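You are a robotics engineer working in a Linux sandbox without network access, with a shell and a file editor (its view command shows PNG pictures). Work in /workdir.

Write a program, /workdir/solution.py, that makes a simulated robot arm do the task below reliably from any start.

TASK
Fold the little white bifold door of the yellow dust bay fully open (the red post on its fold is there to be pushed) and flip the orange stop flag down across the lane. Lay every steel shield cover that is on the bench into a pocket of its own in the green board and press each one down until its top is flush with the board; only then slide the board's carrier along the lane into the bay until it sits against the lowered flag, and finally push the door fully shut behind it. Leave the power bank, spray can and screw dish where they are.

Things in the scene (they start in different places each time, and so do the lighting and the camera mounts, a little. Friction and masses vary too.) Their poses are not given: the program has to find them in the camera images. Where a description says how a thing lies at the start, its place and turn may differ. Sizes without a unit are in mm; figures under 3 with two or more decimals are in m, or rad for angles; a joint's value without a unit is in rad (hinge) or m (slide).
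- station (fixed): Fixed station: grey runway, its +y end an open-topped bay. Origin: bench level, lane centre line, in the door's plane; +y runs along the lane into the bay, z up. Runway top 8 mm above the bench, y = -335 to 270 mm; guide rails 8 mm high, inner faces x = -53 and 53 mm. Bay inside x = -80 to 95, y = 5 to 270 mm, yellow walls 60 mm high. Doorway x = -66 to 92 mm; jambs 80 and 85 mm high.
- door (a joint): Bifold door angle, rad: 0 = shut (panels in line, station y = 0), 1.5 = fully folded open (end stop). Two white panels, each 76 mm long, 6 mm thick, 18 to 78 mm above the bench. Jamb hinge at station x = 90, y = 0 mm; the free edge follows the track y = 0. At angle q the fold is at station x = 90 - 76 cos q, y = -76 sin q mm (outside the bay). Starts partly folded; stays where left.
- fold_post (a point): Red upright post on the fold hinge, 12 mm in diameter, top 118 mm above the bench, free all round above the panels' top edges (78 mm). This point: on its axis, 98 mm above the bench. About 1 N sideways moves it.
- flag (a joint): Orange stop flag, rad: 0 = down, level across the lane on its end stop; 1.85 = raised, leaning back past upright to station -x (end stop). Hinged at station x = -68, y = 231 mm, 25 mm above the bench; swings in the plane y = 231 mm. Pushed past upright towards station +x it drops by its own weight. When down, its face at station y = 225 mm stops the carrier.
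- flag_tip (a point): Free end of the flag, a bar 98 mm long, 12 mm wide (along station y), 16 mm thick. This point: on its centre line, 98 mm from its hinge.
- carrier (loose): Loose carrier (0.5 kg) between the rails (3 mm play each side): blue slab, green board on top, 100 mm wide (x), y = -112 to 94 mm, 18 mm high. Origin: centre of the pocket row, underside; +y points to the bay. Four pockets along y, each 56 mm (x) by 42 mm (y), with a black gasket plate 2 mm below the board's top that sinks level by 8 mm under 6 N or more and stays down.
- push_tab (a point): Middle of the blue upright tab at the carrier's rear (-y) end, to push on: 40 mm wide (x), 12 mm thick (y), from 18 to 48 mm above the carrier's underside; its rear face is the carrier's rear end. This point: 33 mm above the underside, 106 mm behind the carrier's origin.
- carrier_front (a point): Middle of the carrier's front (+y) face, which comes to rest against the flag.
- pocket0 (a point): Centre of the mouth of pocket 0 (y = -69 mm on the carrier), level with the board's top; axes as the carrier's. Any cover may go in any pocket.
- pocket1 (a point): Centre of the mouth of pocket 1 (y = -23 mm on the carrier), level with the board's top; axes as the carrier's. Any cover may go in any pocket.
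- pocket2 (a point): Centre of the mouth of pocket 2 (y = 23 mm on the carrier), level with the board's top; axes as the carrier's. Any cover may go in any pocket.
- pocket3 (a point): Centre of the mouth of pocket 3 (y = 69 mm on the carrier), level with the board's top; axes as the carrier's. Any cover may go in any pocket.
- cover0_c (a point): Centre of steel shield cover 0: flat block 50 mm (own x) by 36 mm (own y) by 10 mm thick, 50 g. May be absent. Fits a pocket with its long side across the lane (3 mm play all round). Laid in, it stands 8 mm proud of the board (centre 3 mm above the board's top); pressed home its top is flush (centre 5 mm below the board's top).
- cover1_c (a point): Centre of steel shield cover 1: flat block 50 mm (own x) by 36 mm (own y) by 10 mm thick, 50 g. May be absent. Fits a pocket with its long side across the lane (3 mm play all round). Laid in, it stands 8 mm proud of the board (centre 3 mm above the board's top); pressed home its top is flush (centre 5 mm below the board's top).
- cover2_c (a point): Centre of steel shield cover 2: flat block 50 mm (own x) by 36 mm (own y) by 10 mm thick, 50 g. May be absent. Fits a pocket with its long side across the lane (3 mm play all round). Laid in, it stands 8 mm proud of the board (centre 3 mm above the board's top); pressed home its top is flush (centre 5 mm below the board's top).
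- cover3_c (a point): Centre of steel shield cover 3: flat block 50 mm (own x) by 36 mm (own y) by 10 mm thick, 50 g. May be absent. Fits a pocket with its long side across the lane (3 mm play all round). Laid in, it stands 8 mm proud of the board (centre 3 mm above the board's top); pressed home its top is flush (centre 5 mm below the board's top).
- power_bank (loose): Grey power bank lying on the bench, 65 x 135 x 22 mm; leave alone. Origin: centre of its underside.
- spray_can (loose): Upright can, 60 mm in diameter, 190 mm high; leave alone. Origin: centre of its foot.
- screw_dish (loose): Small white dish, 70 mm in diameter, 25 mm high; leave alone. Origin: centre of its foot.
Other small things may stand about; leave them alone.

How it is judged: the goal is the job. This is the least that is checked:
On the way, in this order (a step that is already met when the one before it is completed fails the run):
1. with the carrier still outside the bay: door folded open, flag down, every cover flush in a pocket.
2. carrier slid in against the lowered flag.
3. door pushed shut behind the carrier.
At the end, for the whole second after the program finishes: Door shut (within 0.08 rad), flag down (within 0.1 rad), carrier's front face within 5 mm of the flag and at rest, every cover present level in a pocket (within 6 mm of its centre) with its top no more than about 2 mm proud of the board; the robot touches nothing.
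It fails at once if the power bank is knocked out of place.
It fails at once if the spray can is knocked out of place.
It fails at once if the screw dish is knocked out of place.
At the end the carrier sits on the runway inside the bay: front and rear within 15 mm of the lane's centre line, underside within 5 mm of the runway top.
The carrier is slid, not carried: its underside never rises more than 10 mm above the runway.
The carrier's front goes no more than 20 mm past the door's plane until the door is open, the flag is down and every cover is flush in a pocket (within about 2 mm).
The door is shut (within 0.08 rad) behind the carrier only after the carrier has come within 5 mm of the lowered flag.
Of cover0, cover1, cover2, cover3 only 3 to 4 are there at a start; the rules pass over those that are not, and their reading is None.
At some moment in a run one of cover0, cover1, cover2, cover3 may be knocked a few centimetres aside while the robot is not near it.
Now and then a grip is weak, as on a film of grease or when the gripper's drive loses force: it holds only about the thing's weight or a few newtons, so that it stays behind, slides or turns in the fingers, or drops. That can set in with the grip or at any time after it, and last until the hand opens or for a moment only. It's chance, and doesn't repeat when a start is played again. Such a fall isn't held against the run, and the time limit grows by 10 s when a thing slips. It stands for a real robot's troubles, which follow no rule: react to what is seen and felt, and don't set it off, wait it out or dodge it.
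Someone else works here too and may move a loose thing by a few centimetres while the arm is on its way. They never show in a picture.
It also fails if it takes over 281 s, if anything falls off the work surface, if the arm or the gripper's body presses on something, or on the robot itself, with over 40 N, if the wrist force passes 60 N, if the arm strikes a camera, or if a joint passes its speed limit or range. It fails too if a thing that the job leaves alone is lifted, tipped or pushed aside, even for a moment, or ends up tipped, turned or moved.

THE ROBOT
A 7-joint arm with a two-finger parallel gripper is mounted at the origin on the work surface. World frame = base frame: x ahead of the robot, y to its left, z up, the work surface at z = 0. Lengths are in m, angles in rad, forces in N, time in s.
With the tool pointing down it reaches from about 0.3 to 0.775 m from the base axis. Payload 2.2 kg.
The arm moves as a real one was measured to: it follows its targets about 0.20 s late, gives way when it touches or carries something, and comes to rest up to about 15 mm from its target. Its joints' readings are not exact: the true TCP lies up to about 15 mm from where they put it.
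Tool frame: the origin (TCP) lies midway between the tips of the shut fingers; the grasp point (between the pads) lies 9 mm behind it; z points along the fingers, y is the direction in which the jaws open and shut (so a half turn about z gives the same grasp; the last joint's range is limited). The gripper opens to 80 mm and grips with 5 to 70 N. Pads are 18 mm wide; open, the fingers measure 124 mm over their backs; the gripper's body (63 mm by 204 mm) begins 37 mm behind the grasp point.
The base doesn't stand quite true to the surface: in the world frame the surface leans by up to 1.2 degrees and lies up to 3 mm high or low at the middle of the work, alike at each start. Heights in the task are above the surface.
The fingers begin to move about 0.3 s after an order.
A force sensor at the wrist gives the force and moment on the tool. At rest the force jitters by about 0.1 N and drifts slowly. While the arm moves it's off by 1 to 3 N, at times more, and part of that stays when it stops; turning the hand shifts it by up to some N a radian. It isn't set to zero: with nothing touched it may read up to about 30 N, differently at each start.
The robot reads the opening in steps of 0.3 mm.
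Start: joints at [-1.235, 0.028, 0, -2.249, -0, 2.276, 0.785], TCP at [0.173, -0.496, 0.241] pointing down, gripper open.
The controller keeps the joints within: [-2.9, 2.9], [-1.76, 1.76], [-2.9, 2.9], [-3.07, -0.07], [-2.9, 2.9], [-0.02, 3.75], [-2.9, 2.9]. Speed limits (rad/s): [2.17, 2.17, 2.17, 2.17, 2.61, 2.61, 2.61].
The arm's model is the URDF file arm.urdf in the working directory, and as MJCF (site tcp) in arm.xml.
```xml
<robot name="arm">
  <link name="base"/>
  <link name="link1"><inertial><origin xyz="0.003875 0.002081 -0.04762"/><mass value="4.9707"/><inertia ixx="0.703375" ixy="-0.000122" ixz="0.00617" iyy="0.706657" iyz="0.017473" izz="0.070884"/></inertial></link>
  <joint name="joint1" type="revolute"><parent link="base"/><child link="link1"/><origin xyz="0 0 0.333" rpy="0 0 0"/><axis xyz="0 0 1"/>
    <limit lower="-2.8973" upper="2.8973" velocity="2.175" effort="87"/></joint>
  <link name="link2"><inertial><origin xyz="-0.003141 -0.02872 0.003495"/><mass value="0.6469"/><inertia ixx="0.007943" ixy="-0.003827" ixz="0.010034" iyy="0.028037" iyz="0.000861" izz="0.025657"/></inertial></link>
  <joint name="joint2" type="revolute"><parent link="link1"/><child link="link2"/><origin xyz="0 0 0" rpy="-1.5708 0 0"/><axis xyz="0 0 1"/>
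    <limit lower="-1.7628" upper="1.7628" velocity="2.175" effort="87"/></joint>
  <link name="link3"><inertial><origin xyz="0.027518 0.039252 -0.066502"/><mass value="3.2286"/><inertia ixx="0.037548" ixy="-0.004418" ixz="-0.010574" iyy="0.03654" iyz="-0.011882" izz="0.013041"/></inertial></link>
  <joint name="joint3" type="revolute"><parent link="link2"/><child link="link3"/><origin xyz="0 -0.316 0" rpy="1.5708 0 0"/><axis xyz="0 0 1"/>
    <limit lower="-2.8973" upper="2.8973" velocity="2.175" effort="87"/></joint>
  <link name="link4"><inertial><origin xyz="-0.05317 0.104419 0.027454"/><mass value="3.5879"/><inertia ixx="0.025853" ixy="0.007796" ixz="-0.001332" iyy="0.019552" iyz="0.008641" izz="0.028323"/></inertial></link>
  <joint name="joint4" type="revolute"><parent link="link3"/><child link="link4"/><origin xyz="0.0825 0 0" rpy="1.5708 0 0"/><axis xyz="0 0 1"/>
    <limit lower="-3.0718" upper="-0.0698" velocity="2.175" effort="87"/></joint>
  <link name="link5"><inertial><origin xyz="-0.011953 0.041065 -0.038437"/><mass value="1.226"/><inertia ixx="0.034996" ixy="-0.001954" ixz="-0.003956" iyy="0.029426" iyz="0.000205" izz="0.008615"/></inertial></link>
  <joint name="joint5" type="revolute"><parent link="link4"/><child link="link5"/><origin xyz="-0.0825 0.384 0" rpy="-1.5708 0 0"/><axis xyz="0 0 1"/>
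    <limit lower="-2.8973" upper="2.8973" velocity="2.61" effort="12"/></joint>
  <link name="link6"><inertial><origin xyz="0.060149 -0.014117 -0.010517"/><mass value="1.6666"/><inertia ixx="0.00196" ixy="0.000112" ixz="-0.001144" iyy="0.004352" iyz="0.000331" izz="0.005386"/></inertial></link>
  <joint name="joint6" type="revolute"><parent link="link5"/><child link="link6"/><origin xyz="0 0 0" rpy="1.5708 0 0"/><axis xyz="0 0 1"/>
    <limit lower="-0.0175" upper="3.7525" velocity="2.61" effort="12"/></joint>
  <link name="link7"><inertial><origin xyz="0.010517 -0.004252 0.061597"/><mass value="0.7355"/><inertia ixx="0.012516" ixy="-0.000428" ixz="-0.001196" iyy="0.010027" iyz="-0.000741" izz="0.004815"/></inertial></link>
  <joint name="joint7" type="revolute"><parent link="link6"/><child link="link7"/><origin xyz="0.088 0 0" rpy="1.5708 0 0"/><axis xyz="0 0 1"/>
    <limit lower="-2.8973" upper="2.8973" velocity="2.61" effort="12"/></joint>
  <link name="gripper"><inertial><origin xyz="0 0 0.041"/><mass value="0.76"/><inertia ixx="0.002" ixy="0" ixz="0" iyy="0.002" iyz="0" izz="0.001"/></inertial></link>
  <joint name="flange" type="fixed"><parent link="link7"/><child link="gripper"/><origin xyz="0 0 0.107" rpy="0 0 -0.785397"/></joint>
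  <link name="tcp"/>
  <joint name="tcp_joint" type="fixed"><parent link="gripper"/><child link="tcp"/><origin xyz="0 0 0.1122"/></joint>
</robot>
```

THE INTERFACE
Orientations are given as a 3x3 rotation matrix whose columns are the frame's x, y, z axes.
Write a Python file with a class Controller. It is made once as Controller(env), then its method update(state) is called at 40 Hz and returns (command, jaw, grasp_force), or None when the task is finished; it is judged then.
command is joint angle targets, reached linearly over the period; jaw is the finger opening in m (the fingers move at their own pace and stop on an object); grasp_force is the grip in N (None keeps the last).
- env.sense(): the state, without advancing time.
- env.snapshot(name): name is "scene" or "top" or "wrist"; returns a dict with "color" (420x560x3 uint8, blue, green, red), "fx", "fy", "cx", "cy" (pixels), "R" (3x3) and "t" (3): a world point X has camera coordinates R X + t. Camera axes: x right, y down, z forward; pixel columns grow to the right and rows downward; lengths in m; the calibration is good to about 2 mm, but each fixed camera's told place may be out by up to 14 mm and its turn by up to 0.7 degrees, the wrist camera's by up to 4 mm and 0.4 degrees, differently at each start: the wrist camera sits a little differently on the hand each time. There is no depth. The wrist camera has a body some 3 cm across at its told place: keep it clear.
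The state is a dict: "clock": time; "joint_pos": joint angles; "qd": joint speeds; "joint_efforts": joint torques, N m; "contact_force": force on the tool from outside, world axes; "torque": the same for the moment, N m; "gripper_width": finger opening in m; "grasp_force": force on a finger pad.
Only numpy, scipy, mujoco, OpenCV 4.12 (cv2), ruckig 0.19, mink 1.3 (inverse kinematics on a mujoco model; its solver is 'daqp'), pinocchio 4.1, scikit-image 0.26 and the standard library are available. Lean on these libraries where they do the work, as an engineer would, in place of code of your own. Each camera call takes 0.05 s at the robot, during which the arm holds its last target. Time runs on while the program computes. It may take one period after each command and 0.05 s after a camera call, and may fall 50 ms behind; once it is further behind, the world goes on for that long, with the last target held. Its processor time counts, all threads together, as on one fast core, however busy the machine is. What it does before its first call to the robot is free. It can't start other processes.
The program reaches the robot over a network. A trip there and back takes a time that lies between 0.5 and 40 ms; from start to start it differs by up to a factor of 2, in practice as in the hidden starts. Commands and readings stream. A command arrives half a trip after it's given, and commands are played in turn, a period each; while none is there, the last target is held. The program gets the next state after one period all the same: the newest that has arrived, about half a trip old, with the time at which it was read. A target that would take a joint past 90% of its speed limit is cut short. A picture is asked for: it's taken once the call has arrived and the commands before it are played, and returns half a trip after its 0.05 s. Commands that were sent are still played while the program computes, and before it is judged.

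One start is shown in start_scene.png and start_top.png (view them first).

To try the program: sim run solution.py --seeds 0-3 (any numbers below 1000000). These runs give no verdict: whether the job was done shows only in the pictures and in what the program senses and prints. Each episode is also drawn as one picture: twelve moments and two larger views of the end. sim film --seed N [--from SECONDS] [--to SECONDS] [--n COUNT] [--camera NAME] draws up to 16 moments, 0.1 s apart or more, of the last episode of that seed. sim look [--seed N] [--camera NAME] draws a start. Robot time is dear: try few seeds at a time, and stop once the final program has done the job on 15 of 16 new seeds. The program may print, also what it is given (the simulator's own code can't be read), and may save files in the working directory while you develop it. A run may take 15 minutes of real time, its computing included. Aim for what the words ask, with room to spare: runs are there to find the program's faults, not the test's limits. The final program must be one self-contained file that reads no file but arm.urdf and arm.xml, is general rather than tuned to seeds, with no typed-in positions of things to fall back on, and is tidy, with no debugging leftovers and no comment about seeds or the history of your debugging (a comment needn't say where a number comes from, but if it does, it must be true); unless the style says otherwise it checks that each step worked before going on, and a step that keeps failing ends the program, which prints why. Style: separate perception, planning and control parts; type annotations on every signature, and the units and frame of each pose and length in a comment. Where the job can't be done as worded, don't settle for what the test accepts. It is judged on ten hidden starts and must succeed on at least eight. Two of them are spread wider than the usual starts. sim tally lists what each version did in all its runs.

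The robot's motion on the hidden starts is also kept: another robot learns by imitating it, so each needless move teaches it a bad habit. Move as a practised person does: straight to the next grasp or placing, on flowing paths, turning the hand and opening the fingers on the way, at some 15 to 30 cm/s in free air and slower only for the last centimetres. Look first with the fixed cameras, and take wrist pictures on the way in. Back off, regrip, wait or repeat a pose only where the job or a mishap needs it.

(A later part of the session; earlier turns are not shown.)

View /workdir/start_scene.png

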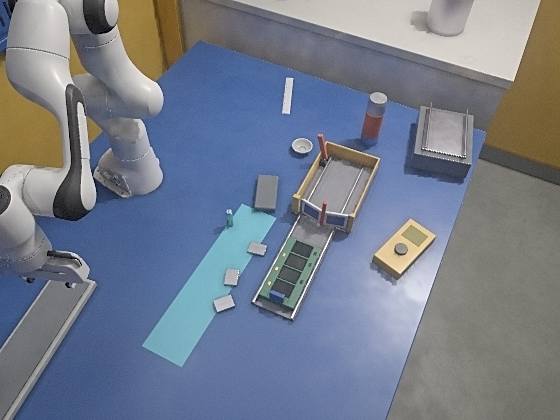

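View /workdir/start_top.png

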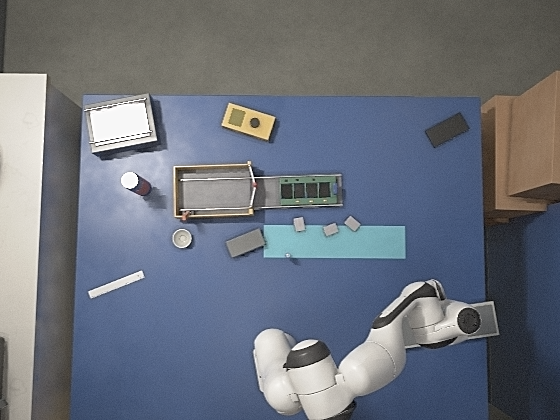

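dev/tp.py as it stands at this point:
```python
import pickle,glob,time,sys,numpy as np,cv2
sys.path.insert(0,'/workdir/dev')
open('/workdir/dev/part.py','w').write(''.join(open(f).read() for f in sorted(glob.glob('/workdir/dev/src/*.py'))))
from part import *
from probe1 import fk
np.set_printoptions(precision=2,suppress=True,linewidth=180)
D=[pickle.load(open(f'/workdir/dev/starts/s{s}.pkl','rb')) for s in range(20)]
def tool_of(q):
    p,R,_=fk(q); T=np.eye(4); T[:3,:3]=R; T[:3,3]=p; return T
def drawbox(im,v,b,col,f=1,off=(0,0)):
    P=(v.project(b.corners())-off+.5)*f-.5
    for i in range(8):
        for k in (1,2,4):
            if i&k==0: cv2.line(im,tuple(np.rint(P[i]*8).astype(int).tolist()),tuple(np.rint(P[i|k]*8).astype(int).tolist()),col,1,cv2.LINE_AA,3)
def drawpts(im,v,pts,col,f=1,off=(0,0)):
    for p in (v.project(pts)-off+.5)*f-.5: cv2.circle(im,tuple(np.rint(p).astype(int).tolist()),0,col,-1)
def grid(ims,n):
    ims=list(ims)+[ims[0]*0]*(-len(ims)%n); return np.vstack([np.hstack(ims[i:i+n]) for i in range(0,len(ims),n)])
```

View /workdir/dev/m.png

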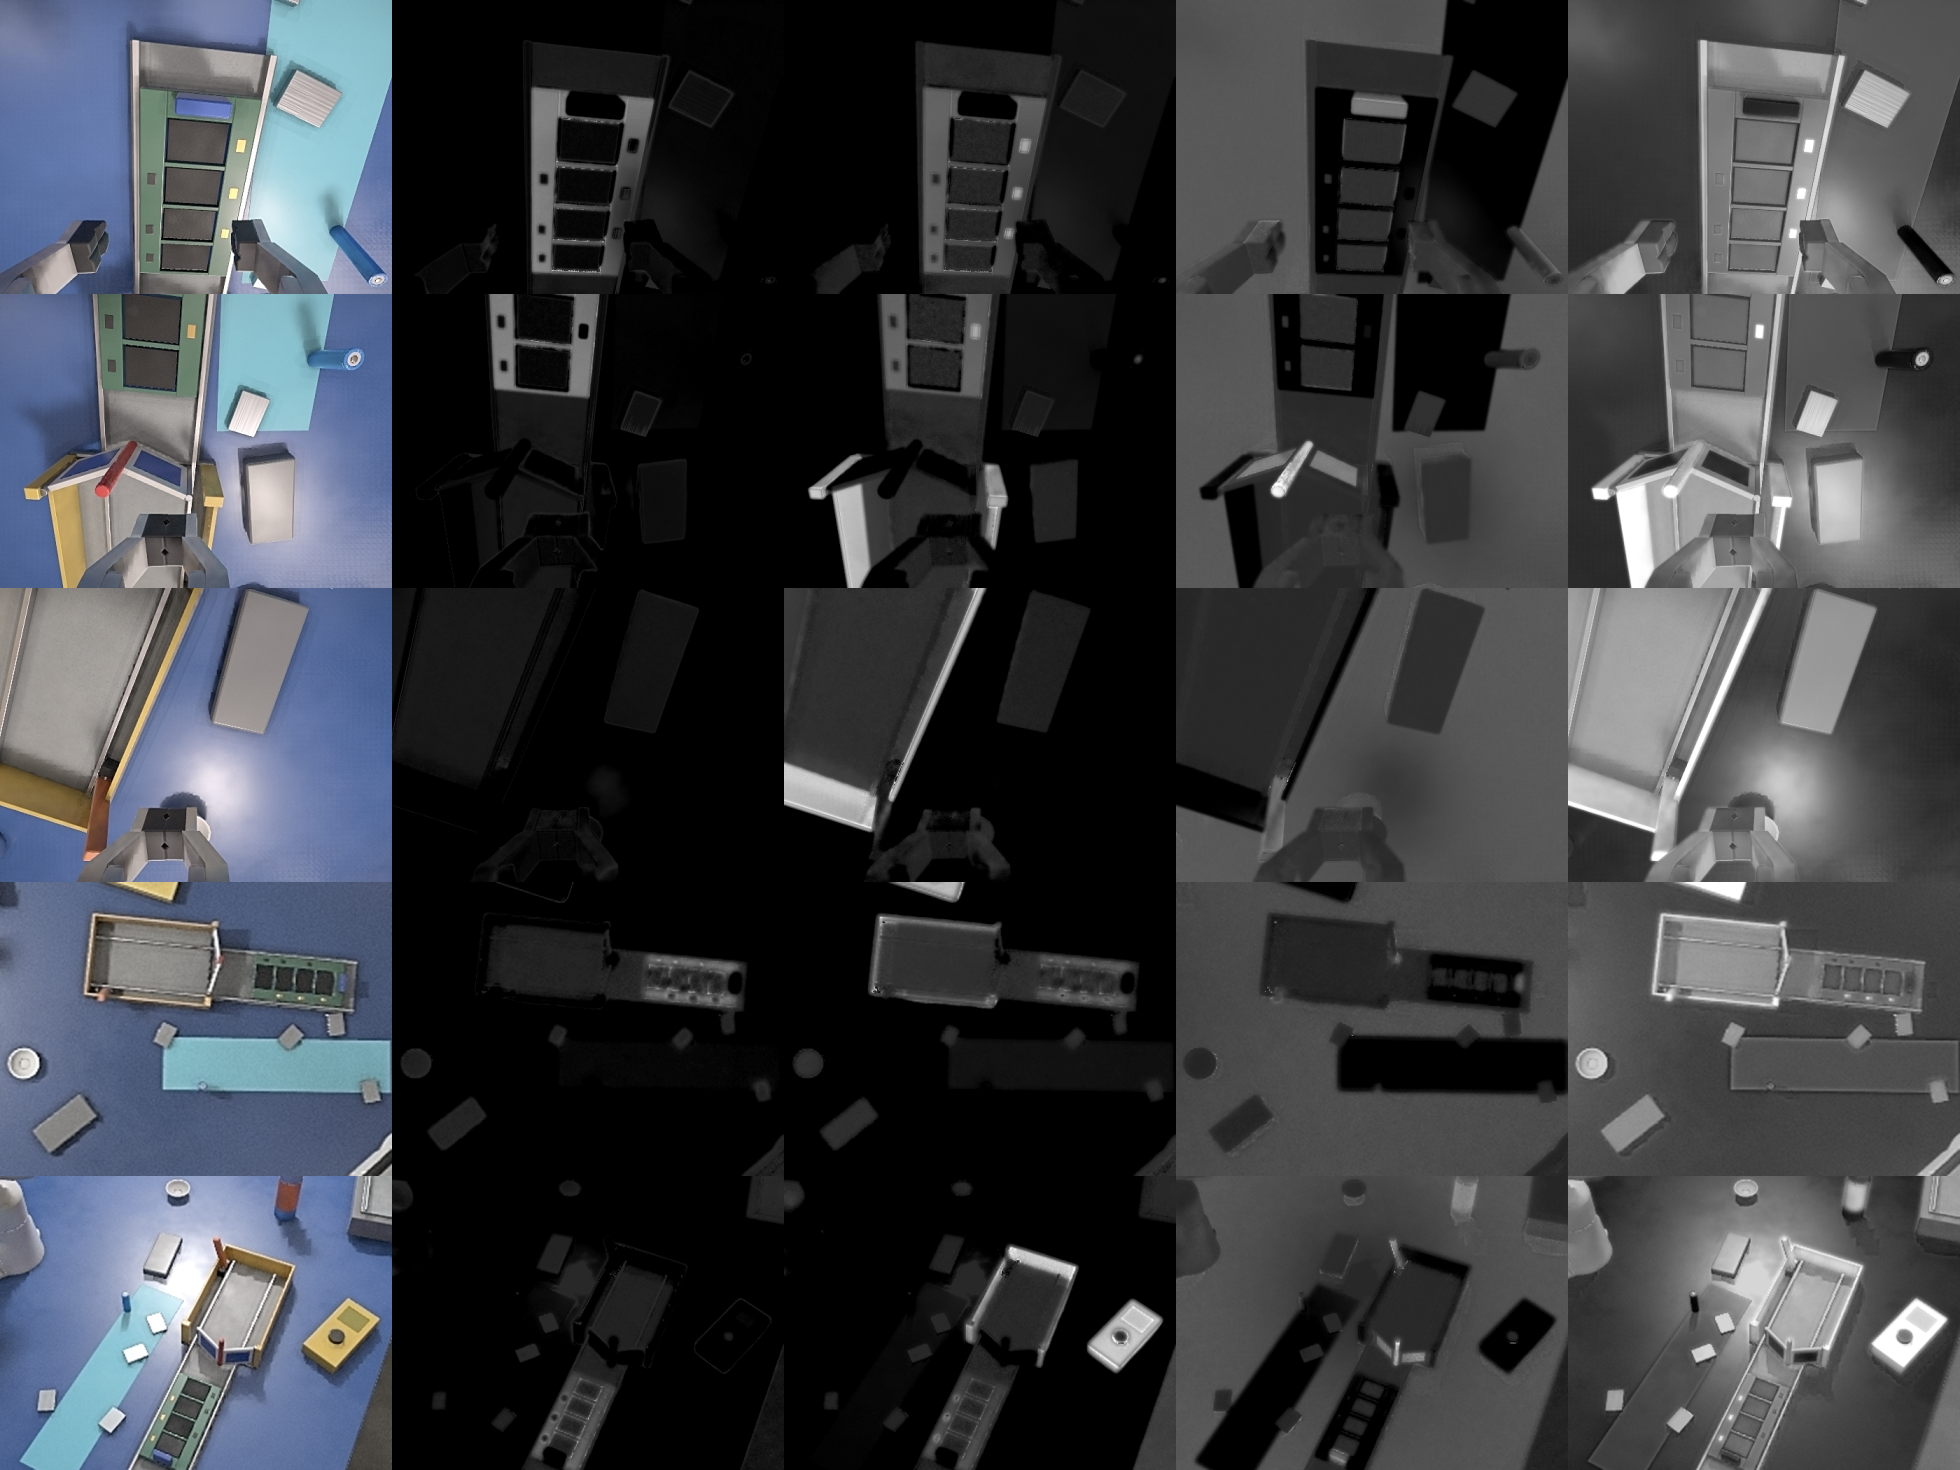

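```bash
cd /workdir; cat > dev/t2.py <<'E'
from tp import *
import part
oa=part.align
def al(view,cues,*a):
    f=oa(view,cues,*a); print([len(c.edges.points) for c in cues],f.params*1000,f.matched.mean()); return f
part.align=al
for n in ('top','scene'):
    v=View(D[0][n]); green = cv2.morphologyEx(v.is_green.astype(np.uint8), cv2.MORPH_CLOSE, np.ones((5, 5), np.uint8))
    for c in cv2.findContours(green, cv2.RETR_EXTERNAL, cv2.CHAIN_APPROX_NONE)[0]:
        print(fit_rectangle(v.onto(planar(0,0,.026),c)))
    print(find_station(v))
E
python dev/t2.py
```

```text
(array([ 0.49, -0.09]), array([0.2 , 0.03]), np.float64(1.486013794543897))
(array([ 0.57, -0.09]), array([0.2 , 0.02]), np.float64(1.454873851391764))
None
None
```

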